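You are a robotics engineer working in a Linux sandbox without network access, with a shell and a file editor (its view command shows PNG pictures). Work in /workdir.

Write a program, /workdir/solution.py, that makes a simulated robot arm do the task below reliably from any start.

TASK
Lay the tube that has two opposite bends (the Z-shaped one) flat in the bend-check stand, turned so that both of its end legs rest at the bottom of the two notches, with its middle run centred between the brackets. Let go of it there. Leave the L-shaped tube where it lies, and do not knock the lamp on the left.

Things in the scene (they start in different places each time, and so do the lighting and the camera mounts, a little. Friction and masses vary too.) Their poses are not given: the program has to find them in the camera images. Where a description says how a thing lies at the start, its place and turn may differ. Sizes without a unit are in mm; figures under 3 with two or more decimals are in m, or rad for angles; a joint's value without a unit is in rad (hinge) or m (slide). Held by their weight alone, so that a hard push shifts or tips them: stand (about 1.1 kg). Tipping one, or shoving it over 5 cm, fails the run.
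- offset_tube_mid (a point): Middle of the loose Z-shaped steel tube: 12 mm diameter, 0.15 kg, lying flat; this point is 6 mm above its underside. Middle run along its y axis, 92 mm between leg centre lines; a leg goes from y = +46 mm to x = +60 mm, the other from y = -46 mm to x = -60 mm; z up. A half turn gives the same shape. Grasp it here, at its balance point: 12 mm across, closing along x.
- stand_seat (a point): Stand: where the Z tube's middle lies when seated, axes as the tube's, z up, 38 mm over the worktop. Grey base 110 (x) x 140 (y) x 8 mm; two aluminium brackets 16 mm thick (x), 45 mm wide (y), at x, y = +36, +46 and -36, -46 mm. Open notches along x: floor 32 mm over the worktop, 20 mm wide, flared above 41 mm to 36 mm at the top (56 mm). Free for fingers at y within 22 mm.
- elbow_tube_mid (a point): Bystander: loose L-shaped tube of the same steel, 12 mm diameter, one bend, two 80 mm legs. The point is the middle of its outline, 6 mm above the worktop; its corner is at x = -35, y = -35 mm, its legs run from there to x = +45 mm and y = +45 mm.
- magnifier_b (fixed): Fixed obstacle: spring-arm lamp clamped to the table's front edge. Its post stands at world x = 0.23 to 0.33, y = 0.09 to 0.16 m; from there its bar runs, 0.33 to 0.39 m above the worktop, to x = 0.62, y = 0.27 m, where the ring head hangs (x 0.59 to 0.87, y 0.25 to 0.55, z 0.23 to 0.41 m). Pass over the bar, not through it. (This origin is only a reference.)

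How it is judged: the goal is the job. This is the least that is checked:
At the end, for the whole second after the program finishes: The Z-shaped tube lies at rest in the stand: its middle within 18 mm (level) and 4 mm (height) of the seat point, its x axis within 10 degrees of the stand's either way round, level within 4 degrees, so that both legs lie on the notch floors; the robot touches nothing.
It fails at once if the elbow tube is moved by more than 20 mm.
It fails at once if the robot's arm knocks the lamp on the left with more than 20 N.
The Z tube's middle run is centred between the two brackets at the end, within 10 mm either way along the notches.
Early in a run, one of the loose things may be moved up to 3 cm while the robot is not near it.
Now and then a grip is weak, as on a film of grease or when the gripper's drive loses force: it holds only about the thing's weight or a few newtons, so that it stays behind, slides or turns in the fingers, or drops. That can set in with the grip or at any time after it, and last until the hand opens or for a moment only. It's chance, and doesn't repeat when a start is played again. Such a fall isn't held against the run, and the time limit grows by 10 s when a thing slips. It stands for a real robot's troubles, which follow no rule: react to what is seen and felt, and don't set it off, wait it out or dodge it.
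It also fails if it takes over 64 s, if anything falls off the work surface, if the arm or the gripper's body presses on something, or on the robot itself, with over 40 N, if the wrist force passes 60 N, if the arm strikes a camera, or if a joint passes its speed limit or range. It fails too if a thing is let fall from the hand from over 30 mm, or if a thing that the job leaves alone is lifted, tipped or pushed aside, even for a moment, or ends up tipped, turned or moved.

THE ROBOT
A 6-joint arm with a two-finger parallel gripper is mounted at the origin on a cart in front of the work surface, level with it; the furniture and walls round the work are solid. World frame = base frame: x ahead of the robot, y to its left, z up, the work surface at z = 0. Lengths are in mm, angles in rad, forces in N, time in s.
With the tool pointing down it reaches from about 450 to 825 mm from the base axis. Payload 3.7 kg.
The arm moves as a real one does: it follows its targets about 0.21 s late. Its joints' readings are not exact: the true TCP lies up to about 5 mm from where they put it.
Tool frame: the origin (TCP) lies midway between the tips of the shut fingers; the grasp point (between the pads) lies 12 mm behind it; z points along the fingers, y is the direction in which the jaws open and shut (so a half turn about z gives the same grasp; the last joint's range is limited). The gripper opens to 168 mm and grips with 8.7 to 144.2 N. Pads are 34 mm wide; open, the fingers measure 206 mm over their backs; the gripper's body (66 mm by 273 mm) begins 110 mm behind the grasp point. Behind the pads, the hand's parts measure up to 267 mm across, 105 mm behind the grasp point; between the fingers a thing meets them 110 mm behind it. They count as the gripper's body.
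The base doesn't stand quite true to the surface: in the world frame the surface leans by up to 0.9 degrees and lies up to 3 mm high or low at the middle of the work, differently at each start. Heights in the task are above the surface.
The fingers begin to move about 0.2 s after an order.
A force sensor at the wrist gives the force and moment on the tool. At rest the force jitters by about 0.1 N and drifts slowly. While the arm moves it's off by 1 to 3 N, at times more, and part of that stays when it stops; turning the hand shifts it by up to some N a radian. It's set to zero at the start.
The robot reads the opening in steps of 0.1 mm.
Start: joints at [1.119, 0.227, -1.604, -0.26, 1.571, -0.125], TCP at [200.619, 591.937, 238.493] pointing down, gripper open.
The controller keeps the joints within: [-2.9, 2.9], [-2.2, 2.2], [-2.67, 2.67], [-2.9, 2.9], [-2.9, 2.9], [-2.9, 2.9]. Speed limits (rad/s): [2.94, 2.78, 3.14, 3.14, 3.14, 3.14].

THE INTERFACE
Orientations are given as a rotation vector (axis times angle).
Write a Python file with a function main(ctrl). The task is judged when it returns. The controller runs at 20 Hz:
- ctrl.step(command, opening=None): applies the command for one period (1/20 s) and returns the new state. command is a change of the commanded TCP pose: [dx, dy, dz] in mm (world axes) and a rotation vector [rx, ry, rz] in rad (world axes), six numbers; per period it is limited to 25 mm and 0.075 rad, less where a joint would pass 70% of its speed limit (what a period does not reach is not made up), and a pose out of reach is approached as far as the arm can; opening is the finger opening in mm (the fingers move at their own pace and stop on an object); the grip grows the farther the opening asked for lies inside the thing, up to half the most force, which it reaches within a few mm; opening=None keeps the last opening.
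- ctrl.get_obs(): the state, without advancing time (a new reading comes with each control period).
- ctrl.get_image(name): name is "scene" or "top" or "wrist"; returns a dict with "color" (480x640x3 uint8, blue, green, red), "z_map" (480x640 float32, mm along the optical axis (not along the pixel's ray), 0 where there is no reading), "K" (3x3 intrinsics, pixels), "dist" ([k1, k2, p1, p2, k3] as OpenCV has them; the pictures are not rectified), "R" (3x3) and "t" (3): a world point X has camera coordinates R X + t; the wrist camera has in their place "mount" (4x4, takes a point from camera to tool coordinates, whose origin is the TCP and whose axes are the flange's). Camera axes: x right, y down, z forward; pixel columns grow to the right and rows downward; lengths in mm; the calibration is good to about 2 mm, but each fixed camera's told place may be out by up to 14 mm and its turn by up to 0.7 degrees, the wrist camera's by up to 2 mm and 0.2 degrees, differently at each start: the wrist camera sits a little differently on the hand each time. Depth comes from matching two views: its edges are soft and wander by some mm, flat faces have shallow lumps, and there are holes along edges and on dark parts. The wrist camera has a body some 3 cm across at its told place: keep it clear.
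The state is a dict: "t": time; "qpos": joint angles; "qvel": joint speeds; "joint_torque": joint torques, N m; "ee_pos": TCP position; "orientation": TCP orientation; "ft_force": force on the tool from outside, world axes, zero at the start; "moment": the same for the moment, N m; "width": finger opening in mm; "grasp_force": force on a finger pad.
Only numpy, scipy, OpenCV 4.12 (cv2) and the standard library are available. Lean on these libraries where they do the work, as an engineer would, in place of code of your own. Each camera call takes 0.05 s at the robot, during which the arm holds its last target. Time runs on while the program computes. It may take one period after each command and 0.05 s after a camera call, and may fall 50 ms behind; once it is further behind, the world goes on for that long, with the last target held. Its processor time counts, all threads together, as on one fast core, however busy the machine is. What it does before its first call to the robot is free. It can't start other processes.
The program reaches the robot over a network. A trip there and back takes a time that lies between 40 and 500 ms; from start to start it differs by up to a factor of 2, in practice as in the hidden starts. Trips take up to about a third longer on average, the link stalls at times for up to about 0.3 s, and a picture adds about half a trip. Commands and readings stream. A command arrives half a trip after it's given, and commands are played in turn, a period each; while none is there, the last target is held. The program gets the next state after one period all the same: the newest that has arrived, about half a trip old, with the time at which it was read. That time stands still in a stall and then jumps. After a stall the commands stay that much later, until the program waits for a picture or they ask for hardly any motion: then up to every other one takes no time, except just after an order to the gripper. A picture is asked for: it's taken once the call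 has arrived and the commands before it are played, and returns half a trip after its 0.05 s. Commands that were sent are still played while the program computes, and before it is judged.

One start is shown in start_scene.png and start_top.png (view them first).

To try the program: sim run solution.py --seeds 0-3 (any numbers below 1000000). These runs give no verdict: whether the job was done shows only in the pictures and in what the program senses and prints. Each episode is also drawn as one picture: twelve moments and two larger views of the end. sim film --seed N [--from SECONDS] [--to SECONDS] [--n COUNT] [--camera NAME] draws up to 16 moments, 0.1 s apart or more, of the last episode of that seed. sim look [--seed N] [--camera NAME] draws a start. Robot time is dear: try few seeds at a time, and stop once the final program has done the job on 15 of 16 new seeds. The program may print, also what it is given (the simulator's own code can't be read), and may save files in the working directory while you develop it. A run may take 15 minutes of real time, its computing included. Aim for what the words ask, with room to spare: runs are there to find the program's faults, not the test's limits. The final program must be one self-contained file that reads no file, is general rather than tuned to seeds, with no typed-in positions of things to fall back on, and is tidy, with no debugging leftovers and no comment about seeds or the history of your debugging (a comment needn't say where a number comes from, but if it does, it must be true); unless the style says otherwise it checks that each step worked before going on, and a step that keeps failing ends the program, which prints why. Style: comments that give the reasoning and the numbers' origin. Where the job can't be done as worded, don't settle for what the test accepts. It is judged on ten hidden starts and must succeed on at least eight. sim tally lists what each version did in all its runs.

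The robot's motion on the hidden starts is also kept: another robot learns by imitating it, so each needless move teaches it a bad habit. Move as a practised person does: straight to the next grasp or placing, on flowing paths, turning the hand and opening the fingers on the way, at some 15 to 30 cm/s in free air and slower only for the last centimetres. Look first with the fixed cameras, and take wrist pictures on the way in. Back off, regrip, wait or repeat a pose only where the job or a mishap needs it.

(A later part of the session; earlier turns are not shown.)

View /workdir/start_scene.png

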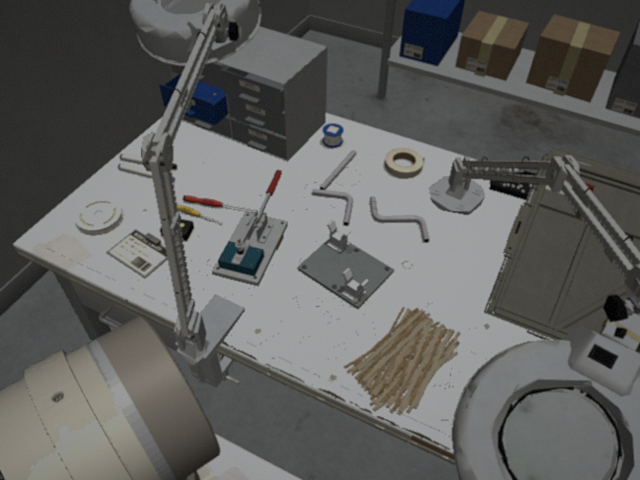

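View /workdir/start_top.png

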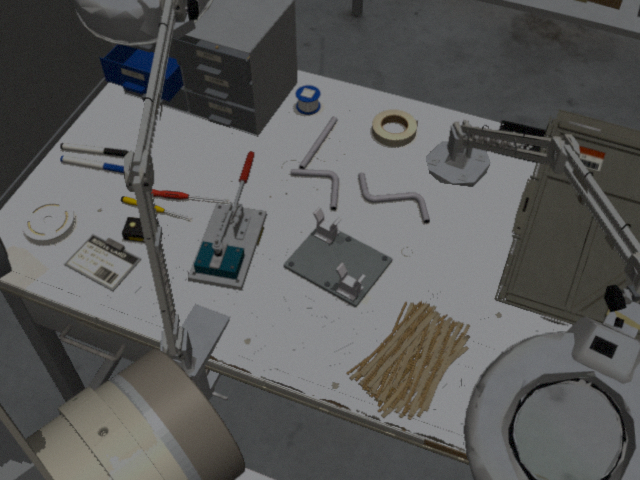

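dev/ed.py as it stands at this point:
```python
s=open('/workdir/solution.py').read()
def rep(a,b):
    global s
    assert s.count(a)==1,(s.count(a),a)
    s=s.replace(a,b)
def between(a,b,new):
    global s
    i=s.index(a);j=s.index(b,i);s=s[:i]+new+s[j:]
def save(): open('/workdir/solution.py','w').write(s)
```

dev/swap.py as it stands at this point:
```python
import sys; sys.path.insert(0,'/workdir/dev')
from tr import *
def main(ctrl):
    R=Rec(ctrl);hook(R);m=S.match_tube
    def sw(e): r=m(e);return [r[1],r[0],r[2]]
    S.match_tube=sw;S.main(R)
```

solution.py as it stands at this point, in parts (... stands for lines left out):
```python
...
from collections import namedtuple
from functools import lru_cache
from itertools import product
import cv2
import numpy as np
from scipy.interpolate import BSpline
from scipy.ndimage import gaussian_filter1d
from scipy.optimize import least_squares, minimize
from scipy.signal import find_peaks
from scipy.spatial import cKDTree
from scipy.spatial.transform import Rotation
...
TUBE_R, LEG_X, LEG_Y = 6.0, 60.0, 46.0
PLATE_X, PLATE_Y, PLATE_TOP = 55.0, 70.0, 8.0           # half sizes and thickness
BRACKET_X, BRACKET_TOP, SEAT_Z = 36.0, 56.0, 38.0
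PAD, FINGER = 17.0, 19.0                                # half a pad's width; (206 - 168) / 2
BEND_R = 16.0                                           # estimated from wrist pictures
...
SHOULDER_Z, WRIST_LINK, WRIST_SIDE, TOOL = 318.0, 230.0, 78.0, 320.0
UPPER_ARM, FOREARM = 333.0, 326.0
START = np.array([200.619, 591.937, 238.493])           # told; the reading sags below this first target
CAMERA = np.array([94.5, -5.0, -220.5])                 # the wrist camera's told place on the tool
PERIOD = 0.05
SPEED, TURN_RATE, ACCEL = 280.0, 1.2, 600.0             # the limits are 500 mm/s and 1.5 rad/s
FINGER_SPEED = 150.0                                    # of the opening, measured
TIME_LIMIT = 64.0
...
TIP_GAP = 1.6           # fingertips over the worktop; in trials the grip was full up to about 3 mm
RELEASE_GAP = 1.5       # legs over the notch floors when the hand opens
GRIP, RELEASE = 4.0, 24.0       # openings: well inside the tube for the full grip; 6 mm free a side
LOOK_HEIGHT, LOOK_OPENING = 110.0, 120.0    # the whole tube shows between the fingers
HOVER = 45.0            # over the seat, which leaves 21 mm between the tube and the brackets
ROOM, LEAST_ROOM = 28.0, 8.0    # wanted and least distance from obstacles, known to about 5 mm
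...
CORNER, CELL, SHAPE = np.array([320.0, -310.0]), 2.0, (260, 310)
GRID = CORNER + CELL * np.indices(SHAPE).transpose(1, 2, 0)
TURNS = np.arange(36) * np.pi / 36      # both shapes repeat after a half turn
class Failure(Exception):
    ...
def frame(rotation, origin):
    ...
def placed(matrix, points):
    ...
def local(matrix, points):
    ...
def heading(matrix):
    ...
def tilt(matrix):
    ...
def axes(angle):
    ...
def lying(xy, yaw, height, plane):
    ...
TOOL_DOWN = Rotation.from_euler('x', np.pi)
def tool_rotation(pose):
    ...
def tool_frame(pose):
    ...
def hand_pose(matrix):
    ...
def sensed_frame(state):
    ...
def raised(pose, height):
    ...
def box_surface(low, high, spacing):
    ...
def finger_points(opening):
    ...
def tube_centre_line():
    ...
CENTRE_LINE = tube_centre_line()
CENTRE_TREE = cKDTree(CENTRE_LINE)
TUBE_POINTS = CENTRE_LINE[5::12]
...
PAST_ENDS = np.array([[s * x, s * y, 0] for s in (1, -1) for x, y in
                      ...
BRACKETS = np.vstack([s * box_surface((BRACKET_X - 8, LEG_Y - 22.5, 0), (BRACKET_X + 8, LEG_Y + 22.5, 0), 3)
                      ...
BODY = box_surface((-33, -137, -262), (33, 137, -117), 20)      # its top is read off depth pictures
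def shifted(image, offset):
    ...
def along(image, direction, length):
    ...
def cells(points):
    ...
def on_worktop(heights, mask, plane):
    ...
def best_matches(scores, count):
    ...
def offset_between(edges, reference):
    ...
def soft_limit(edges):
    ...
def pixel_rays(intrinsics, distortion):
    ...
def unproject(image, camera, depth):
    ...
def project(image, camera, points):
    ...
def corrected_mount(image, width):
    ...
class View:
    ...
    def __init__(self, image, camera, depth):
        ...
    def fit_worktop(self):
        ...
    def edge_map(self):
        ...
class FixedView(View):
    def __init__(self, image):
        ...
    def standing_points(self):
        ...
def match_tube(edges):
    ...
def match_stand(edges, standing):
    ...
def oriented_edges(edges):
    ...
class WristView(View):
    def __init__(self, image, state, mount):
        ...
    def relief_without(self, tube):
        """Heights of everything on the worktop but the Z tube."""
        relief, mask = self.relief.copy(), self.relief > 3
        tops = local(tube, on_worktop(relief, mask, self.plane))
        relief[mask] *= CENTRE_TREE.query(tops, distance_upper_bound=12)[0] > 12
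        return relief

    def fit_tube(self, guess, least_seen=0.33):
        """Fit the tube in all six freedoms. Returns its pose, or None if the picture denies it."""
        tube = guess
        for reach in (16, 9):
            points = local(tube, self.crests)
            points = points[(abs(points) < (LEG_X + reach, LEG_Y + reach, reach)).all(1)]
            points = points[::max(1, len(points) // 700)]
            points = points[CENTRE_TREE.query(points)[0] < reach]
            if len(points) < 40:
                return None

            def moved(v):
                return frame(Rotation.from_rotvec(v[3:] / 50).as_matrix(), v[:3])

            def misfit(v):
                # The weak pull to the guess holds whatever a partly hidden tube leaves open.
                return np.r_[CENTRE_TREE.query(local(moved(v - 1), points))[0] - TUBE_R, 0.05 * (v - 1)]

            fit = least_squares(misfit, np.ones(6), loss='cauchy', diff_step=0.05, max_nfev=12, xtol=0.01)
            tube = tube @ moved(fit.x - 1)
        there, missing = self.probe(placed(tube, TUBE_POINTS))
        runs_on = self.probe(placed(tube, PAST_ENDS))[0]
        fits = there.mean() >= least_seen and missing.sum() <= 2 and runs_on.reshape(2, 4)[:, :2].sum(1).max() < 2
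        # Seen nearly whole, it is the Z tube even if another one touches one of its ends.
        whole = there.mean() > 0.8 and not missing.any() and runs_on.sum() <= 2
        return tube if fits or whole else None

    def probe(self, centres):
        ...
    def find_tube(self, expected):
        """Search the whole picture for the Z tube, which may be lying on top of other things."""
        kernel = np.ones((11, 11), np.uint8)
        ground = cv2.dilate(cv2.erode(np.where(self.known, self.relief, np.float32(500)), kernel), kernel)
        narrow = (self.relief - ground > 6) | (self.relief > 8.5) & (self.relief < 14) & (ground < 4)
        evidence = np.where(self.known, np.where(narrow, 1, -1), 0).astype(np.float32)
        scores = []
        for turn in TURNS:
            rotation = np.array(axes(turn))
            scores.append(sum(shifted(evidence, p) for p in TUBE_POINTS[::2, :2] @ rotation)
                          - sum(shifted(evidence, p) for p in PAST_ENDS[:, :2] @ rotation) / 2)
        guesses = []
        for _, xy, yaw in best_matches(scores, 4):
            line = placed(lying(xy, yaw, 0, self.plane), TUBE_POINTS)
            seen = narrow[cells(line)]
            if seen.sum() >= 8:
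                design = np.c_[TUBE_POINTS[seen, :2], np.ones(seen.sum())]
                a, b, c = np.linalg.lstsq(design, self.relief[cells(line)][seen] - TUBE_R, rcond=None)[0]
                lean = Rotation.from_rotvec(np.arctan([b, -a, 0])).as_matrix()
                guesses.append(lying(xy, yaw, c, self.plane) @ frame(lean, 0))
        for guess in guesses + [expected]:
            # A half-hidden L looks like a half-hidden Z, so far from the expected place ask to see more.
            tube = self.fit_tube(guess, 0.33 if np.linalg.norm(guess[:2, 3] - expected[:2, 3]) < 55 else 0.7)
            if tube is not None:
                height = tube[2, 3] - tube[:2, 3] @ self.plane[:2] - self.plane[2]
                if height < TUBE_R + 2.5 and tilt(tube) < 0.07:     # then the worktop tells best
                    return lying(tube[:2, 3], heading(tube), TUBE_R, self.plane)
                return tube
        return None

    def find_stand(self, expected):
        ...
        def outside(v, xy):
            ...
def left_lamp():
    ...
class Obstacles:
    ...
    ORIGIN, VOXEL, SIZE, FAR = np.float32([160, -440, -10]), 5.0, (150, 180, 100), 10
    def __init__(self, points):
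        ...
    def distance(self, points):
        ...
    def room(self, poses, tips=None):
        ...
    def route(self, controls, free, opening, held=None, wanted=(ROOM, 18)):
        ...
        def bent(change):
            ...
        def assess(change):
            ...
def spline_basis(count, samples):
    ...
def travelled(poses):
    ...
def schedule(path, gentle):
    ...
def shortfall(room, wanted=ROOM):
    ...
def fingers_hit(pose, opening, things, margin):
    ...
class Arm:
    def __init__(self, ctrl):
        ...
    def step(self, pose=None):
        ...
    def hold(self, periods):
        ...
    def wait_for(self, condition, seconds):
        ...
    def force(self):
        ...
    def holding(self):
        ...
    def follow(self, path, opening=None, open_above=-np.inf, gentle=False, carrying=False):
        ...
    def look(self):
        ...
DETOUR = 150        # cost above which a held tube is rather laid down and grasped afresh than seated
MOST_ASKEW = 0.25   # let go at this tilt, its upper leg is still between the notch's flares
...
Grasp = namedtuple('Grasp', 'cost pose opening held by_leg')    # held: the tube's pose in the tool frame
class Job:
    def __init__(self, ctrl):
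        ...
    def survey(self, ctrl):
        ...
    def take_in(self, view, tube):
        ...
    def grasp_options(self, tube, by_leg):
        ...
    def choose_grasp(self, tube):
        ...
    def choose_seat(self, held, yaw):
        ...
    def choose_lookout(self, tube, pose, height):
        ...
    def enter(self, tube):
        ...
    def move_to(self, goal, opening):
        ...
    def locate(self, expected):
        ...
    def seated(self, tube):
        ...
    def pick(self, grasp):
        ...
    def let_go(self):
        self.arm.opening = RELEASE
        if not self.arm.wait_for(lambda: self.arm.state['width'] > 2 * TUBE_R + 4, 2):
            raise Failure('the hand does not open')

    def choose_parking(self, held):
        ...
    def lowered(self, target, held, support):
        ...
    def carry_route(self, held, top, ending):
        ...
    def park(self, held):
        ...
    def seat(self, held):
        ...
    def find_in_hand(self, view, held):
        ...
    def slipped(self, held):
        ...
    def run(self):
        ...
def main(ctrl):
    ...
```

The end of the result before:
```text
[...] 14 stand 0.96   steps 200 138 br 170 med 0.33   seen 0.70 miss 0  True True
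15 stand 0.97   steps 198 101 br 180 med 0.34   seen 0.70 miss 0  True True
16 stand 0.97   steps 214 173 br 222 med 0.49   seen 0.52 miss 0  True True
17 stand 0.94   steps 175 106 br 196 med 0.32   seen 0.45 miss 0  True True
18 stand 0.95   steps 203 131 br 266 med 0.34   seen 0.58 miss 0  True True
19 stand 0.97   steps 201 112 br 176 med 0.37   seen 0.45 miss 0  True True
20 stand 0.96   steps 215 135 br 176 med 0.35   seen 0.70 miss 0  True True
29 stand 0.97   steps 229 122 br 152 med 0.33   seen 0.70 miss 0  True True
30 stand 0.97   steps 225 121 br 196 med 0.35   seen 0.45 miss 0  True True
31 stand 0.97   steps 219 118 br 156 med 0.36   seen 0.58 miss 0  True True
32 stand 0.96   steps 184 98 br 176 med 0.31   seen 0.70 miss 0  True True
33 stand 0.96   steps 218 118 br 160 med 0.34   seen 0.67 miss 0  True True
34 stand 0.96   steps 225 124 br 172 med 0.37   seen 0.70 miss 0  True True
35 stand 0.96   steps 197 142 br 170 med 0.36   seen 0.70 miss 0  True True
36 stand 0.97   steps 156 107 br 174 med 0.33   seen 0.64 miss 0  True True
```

```bash
cd /workdir; python3 - <<'E'
import sys; sys.path.insert(0,'/workdir/dev')
from ed import *
rep("least_seen=0.33):\n        \"\"\"Fit the tube in all six freedoms. Returns its pose, or None if the picture denies it.\"\"\"","least_seen=0.3):\n        \"\"\"Fit the tube in all six freedoms. Returns its pose, or None if the picture denies it.\n\n        While it is held, the fingers hide up to 60 % of it.\n        \"\"\"")
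rep("guess, 0.33 if","guess, 0.3 if")
rep("        self.arm.opening = RELEASE\n        if not self.arm.wait_for","        self.arm.opening = max(self.arm.opening, RELEASE)\n        if not self.arm.wait_for")
save()
E
sim run solution.py --seeds 100-107 | grep -v "printed"
```

```text
seed 100: ran (15.67 s, 0.76 s of it while the program computed)
  peaks (forces smoothed over 0.04 s; joint_speed as a share of its limit): {'wrist_N': 3.18, 'joint_speed': 0.28}
    The Z tube lies in the stand.
seed 101: ran (15.17 s, 0.58 s of it while the program computed)
  peaks (forces smoothed over 0.04 s; joint_speed as a share of its limit): {'wrist_N': 5.2, 'joint_speed': 0.42}
    The Z tube lies in the stand.
seed 102: ran (14.91 s, 0.76 s of it while the program computed)
  peaks (forces smoothed over 0.04 s; joint_speed as a share of its limit): {'wrist_N': 2.77, 'joint_speed': 0.28}
    The Z tube lies in the stand.
seed 103: ran (23.26 s, 1.34 s of it while the program computed)
  peaks (forces smoothed over 0.04 s; joint_speed as a share of its limit): {'wrist_N': 4.54, 'joint_speed': 0.52}
    The Z tube lies in the stand.
seed 104: ran (14.79 s, 0.5 s of it while the program computed)
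  peaks (forces smoothed over 0.04 s; joint_speed as a share of its limit): {'wrist_N': 2.81, 'joint_speed': 0.43}
    The Z tube lies in the stand.
seed 105: ran (15.47 s, 0.82 s of it while the program computed)
  peaks (forces smoothed over 0.04 s; joint_speed as a share of its limit): {'wrist_N': 2.89, 'joint_speed': 0.31}
    The Z tube lies in the stand.
seed 106: ran (15.12 s, 0.82 s of it while the program computed)
  peaks (forces smoothed over 0.04 s; joint_speed as a share of its limit): {'wrist_N': 3.14, 'joint_speed': 0.33}
    The Z tube lies in the stand.
seed 107: ran (14.64 s, 0.55 s of it while the program computed)
  peaks (forces smoothed over 0.04 s; joint_speed as a share of its limit): {'wrist_N': 3.31, 'joint_speed': 0.32}
    The Z tube lies in the stand.
seed 100 drawn, picture: /workdir/pics/film_59_100.png
seed 101 drawn, picture: /workdir/pics/film_59_101.png
seed 102 drawn, picture: /workdir/pics/film_59_102.png
seed 103 drawn, picture: /workdir/pics/film_59_103.png
seed 104 drawn, picture: /workdir/pics/film_59_104.png
seed 105 drawn, picture: /workdir/pics/film_59_105.png
seed 106 drawn, picture: /workdir/pics/film_59_106.png
seed 107 drawn, picture: /workdir/pics/film_59_107.png
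8 run
```

```bash
cd /workdir; sim run solution.py --seeds 108-115 | grep -v "printed\|drawn"; python3 - <<'E'
import cv2,numpy as np,glob
T=[]
for s in range(100,116):
    im=cv2.imread(sorted(glob.glob(f'/workdir/pics/film_*_{s}.png'))[-1])[675:1055,60:540].copy();cv2.putText(im,str(s),(5,370),0,.8,(0,255,255),2);T.append(im)
cv2.imwrite('/workdir/dev/h.png',np.vstack([np.hstack(T[i:i+4]) for i in range(0,16,4)]))
E
```

View /workdir/dev/h.png

```text
seed 108: ran (23.15 s, 1.27 s of it while the program computed)
  peaks (forces smoothed over 0.04 s; joint_speed as a share of its limit): {'wrist_N': 7.59, 'joint_speed': 0.4}
    The Z tube lies in the stand.
seed 109: ran (20.67 s, 1.32 s of it while the program computed)
  peaks (forces smoothed over 0.04 s; joint_speed as a share of its limit): {'wrist_N': 2.84, 'joint_speed': 0.31}
    The tube slipped in the fingers.
    The Z tube lies in the stand.
seed 110: ran (14.49 s, 0.73 s of it while the program computed)
  peaks (forces smoothed over 0.04 s; joint_speed as a share of its limit): {'wrist_N': 5.62, 'joint_speed': 0.39}
    The Z tube lies in the stand.
seed 111: ran (15.01 s, 0.66 s of it while the program computed)
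  peaks (forces smoothed over 0.04 s; joint_speed as a share of its limit): {'wrist_N': 3.41, 'joint_speed': 0.4}
    The Z tube lies in the stand.
seed 112: ran (14.34 s, 0.68 s of it while the program computed)
  peaks (forces smoothed over 0.04 s; joint_speed as a share of its limit): {'wrist_N': 6.1, 'joint_speed': 0.46}
    The Z tube lies in the stand.
seed 113: ran (20.42 s, 0.94 s of it while the program computed)
  peaks (forces smoothed over 0.04 s; joint_speed as a share of its limit): {'wrist_N': 4.0, 'joint_speed': 0.35}
    The tube slipped in the fingers.
    The Z tube lies in the stand.
seed 114: ran (14.27 s, 0.61 s of it while the program computed)
  peaks (forces smoothed over 0.04 s; joint_speed as a share of its limit): {'wrist_N': 4.18, 'joint_speed': 0.38}
    The Z tube lies in the stand.
seed 115: ran (16.33 s, 0.78 s of it while the program computed)
  peaks (forces smoothed over 0.04 s; joint_speed as a share of its limit): {'wrist_N': 5.54, 'joint_speed': 0.34}
    The Z tube lies in the stand.
8 run
```

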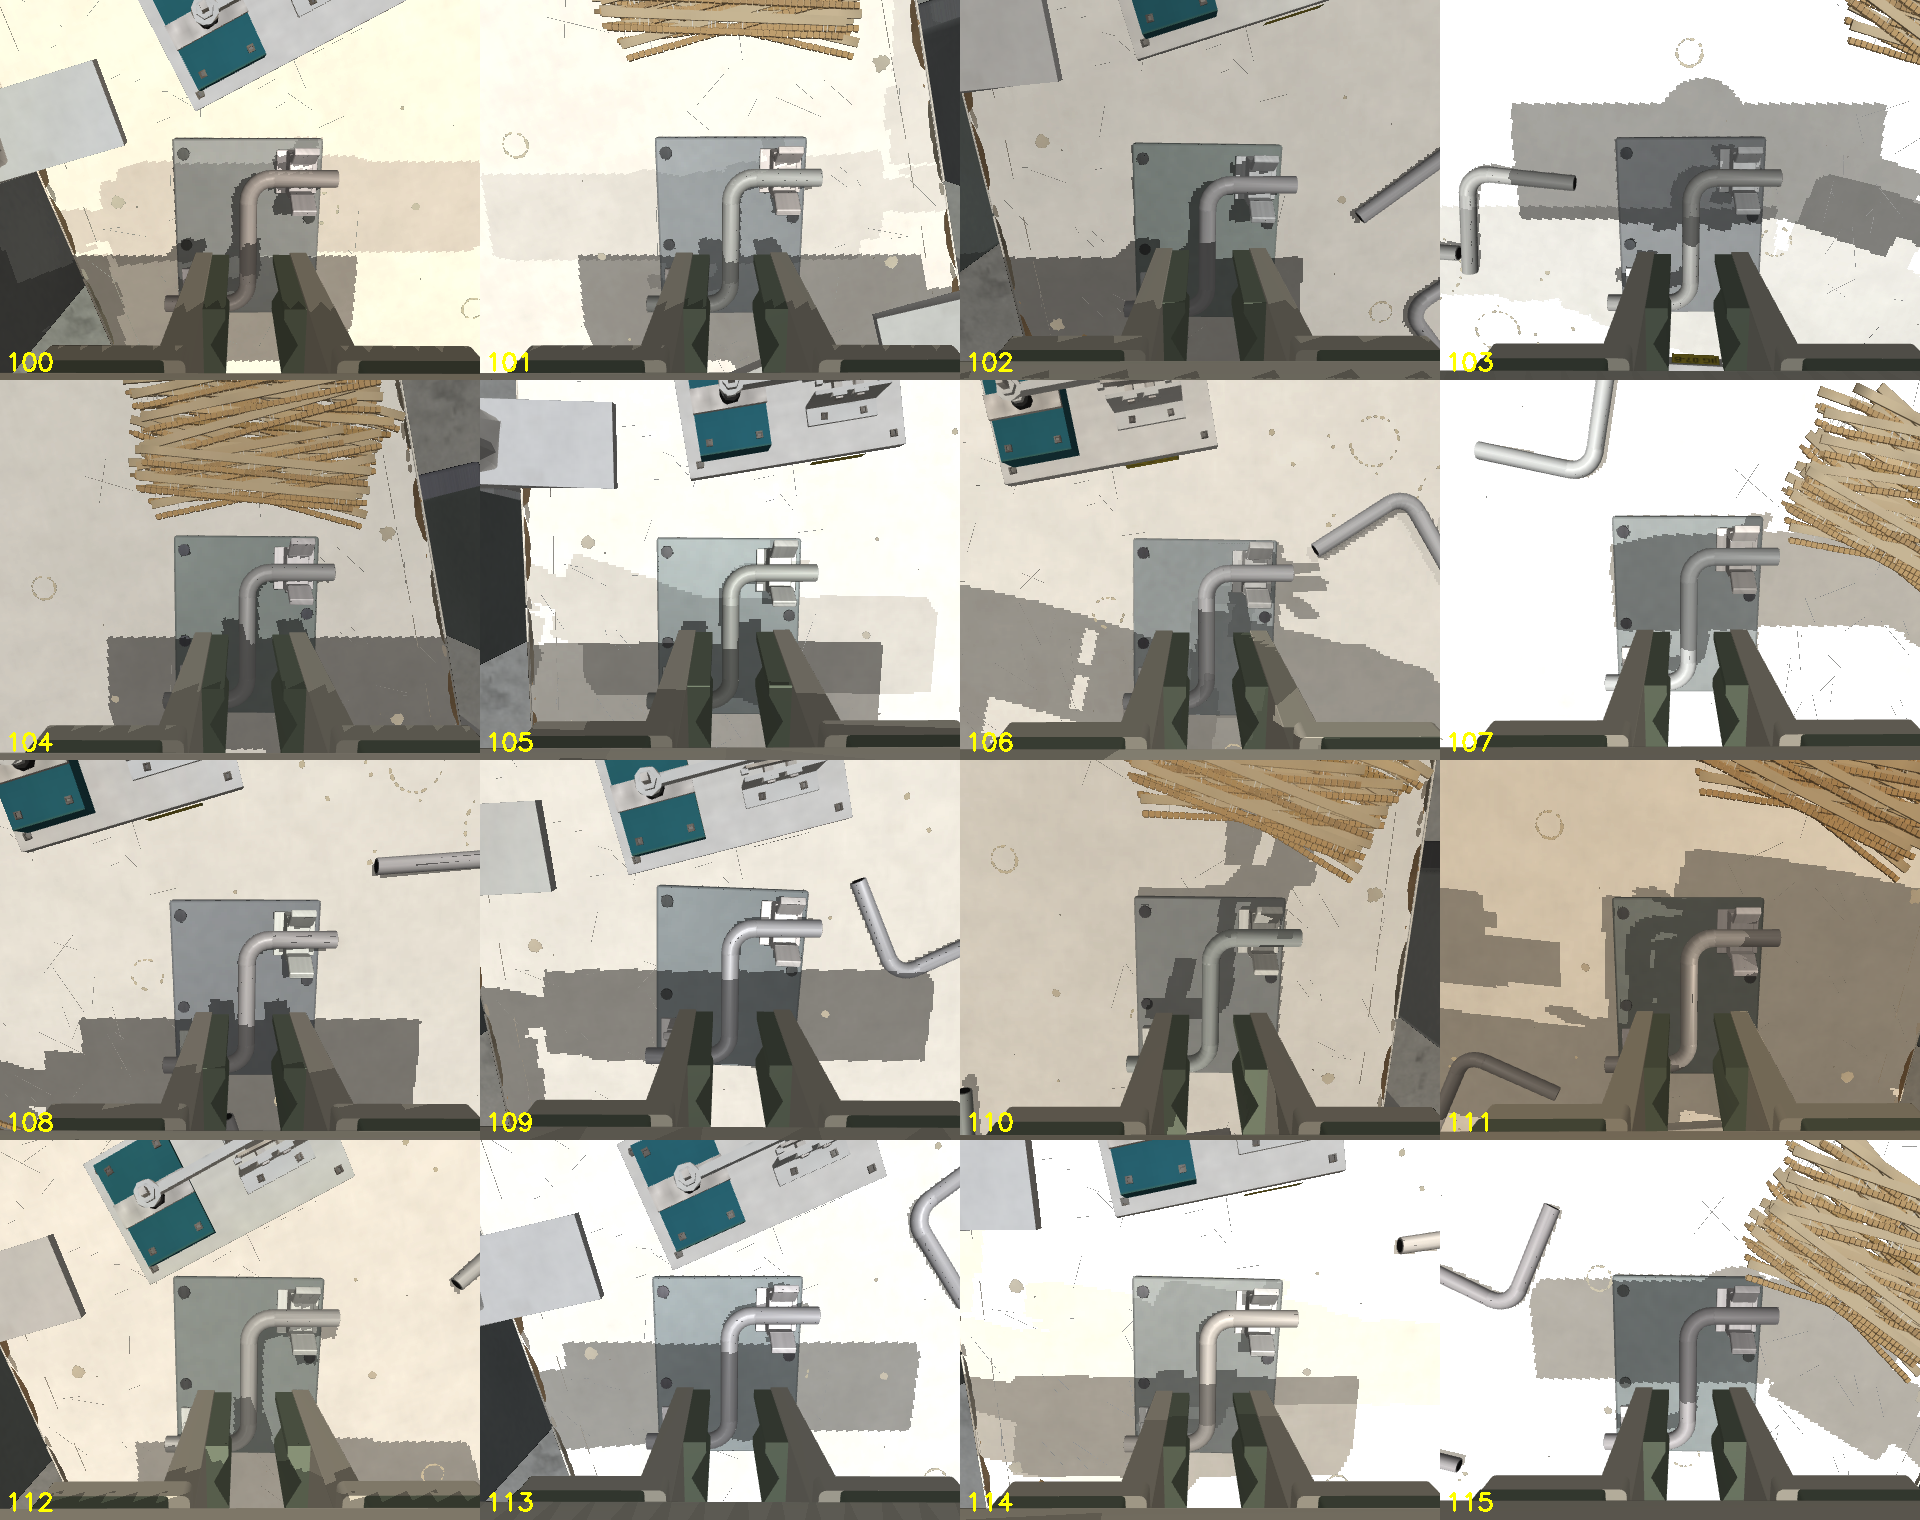

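```bash
cd /workdir; for s in 103 108 109 113; do sim film --seed $s --from 5 --to 21 --n 12 --camera wrist; done; sim tally | tail -8; grep -n -i "seed\|debug\|open(" solution.py; python3 - <<'E'
import cv2,numpy as np,glob,os
I=[cv2.imread(max(glob.glob(f'/workdir/pics/part_*_{s}.png'),key=os.path.getmtime)) for s in(103,108,109,113)]
I=[cv2.resize(i,(1000,int(1000*i.shape[0]/i.shape[1]))) for i in I]
cv2.imwrite('/workdir/dev/h.png',np.vstack([np.hstack(I[:2]),np.hstack(I[2:])]))
E
```

View /workdir/dev/h.png

```text
picture: /workdir/pics/part_3_103.png
picture: /workdir/pics/part_4_108.png
picture: /workdir/pics/part_5_109.png
picture: /workdir/pics/part_6_113.png
version 2, dev/explore.py: 1 runs, on seeds 0; peak wrist force 34 N, highest fall 0 mm, largest shift of a thing to be left alone 0 mm
version 3, dev/explore.py: 1 runs, on seeds 0; peak wrist force 61 N, highest fall 0 mm, largest shift of a thing to be left alone 0 mm
version 4, dev/tr.py: 3 runs, on seeds 0-1,22; peak wrist force 11 N, highest fall 19 mm, largest shift of a thing to be left alone 0 mm
version 5, dev/touch.py: 3 runs, on seeds 1,3-4; peak wrist force 32 N, highest fall 0 mm, largest shift of a thing to be left alone 0 mm
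version 6, dev/tr.py: 23 runs, on seeds 0-2,5-19,22-23,28; peak wrist force 29 N, highest fall 1 mm, largest shift of a thing to be left alone 0 mm
version 7, dev/mis.py: 7 runs, on seeds 3,7,10,12; peak wrist force 8 N, highest fall 29 mm, largest shift of a thing to be left alone 0 mm
version 8, dev/swap.py: 1 runs, on seeds 18; peak wrist force 3 N, highest fall 0 mm, largest shift of a thing to be left alone 0 mm
version 9, solution.py as it stands: 16 runs, on seeds 100-115; peak wrist force 8 N, highest fall 49 mm, largest shift of a thing to be left alone 0 mm
```

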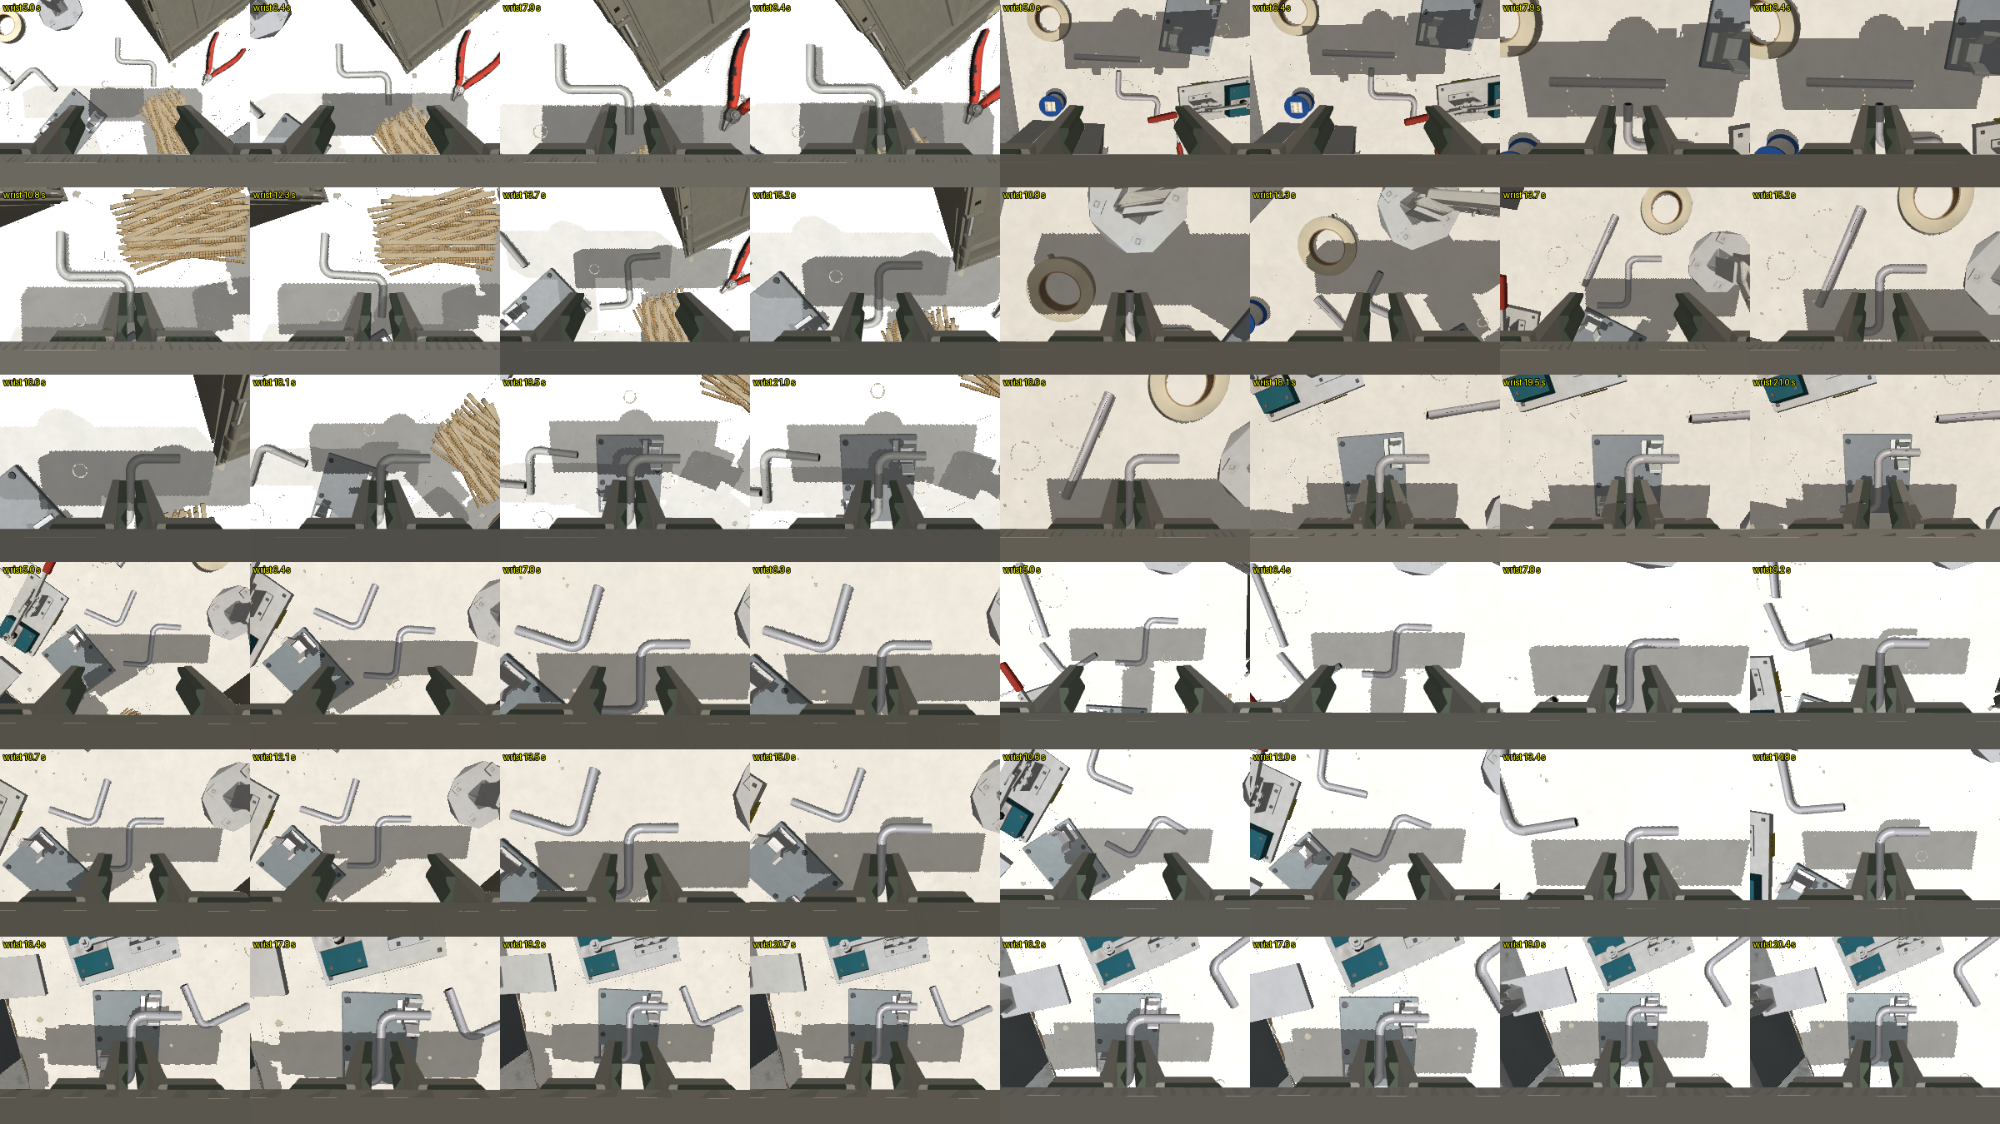

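```bash
cd /workdir; sim film --seed 113 --from 8.8 --to 9.9 --n 12 --camera wrist
```

View /workdir/pics/part_7_113.png

```text
picture: /workdir/pics/part_7_113.png
```

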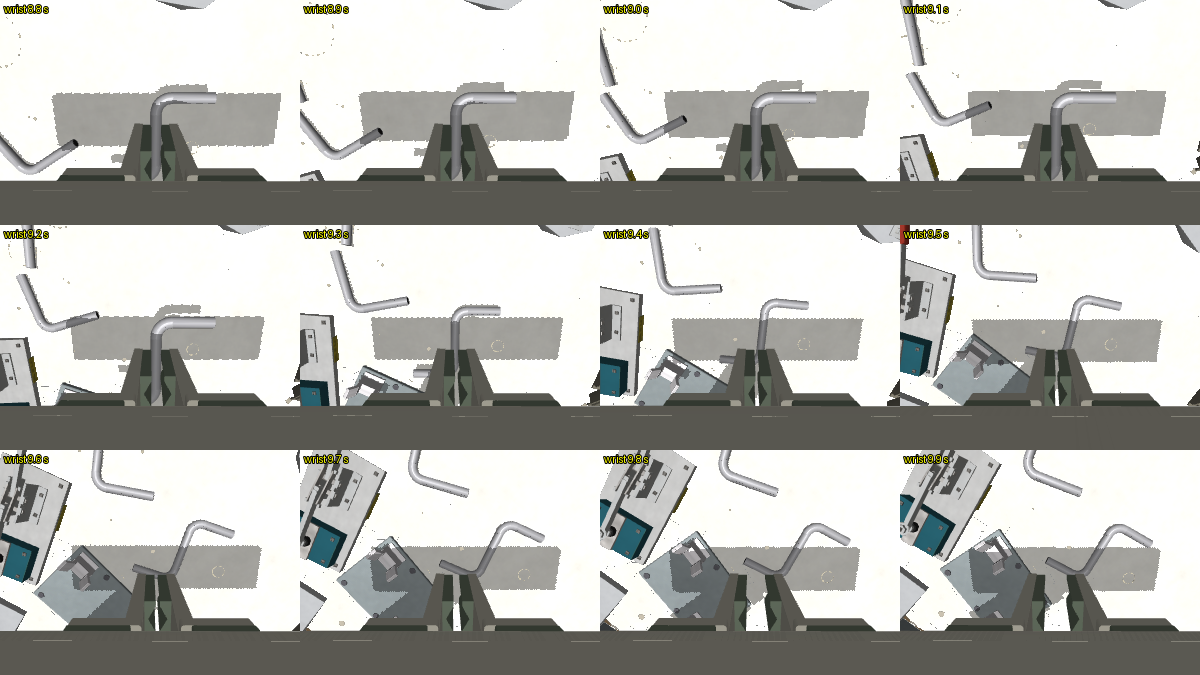

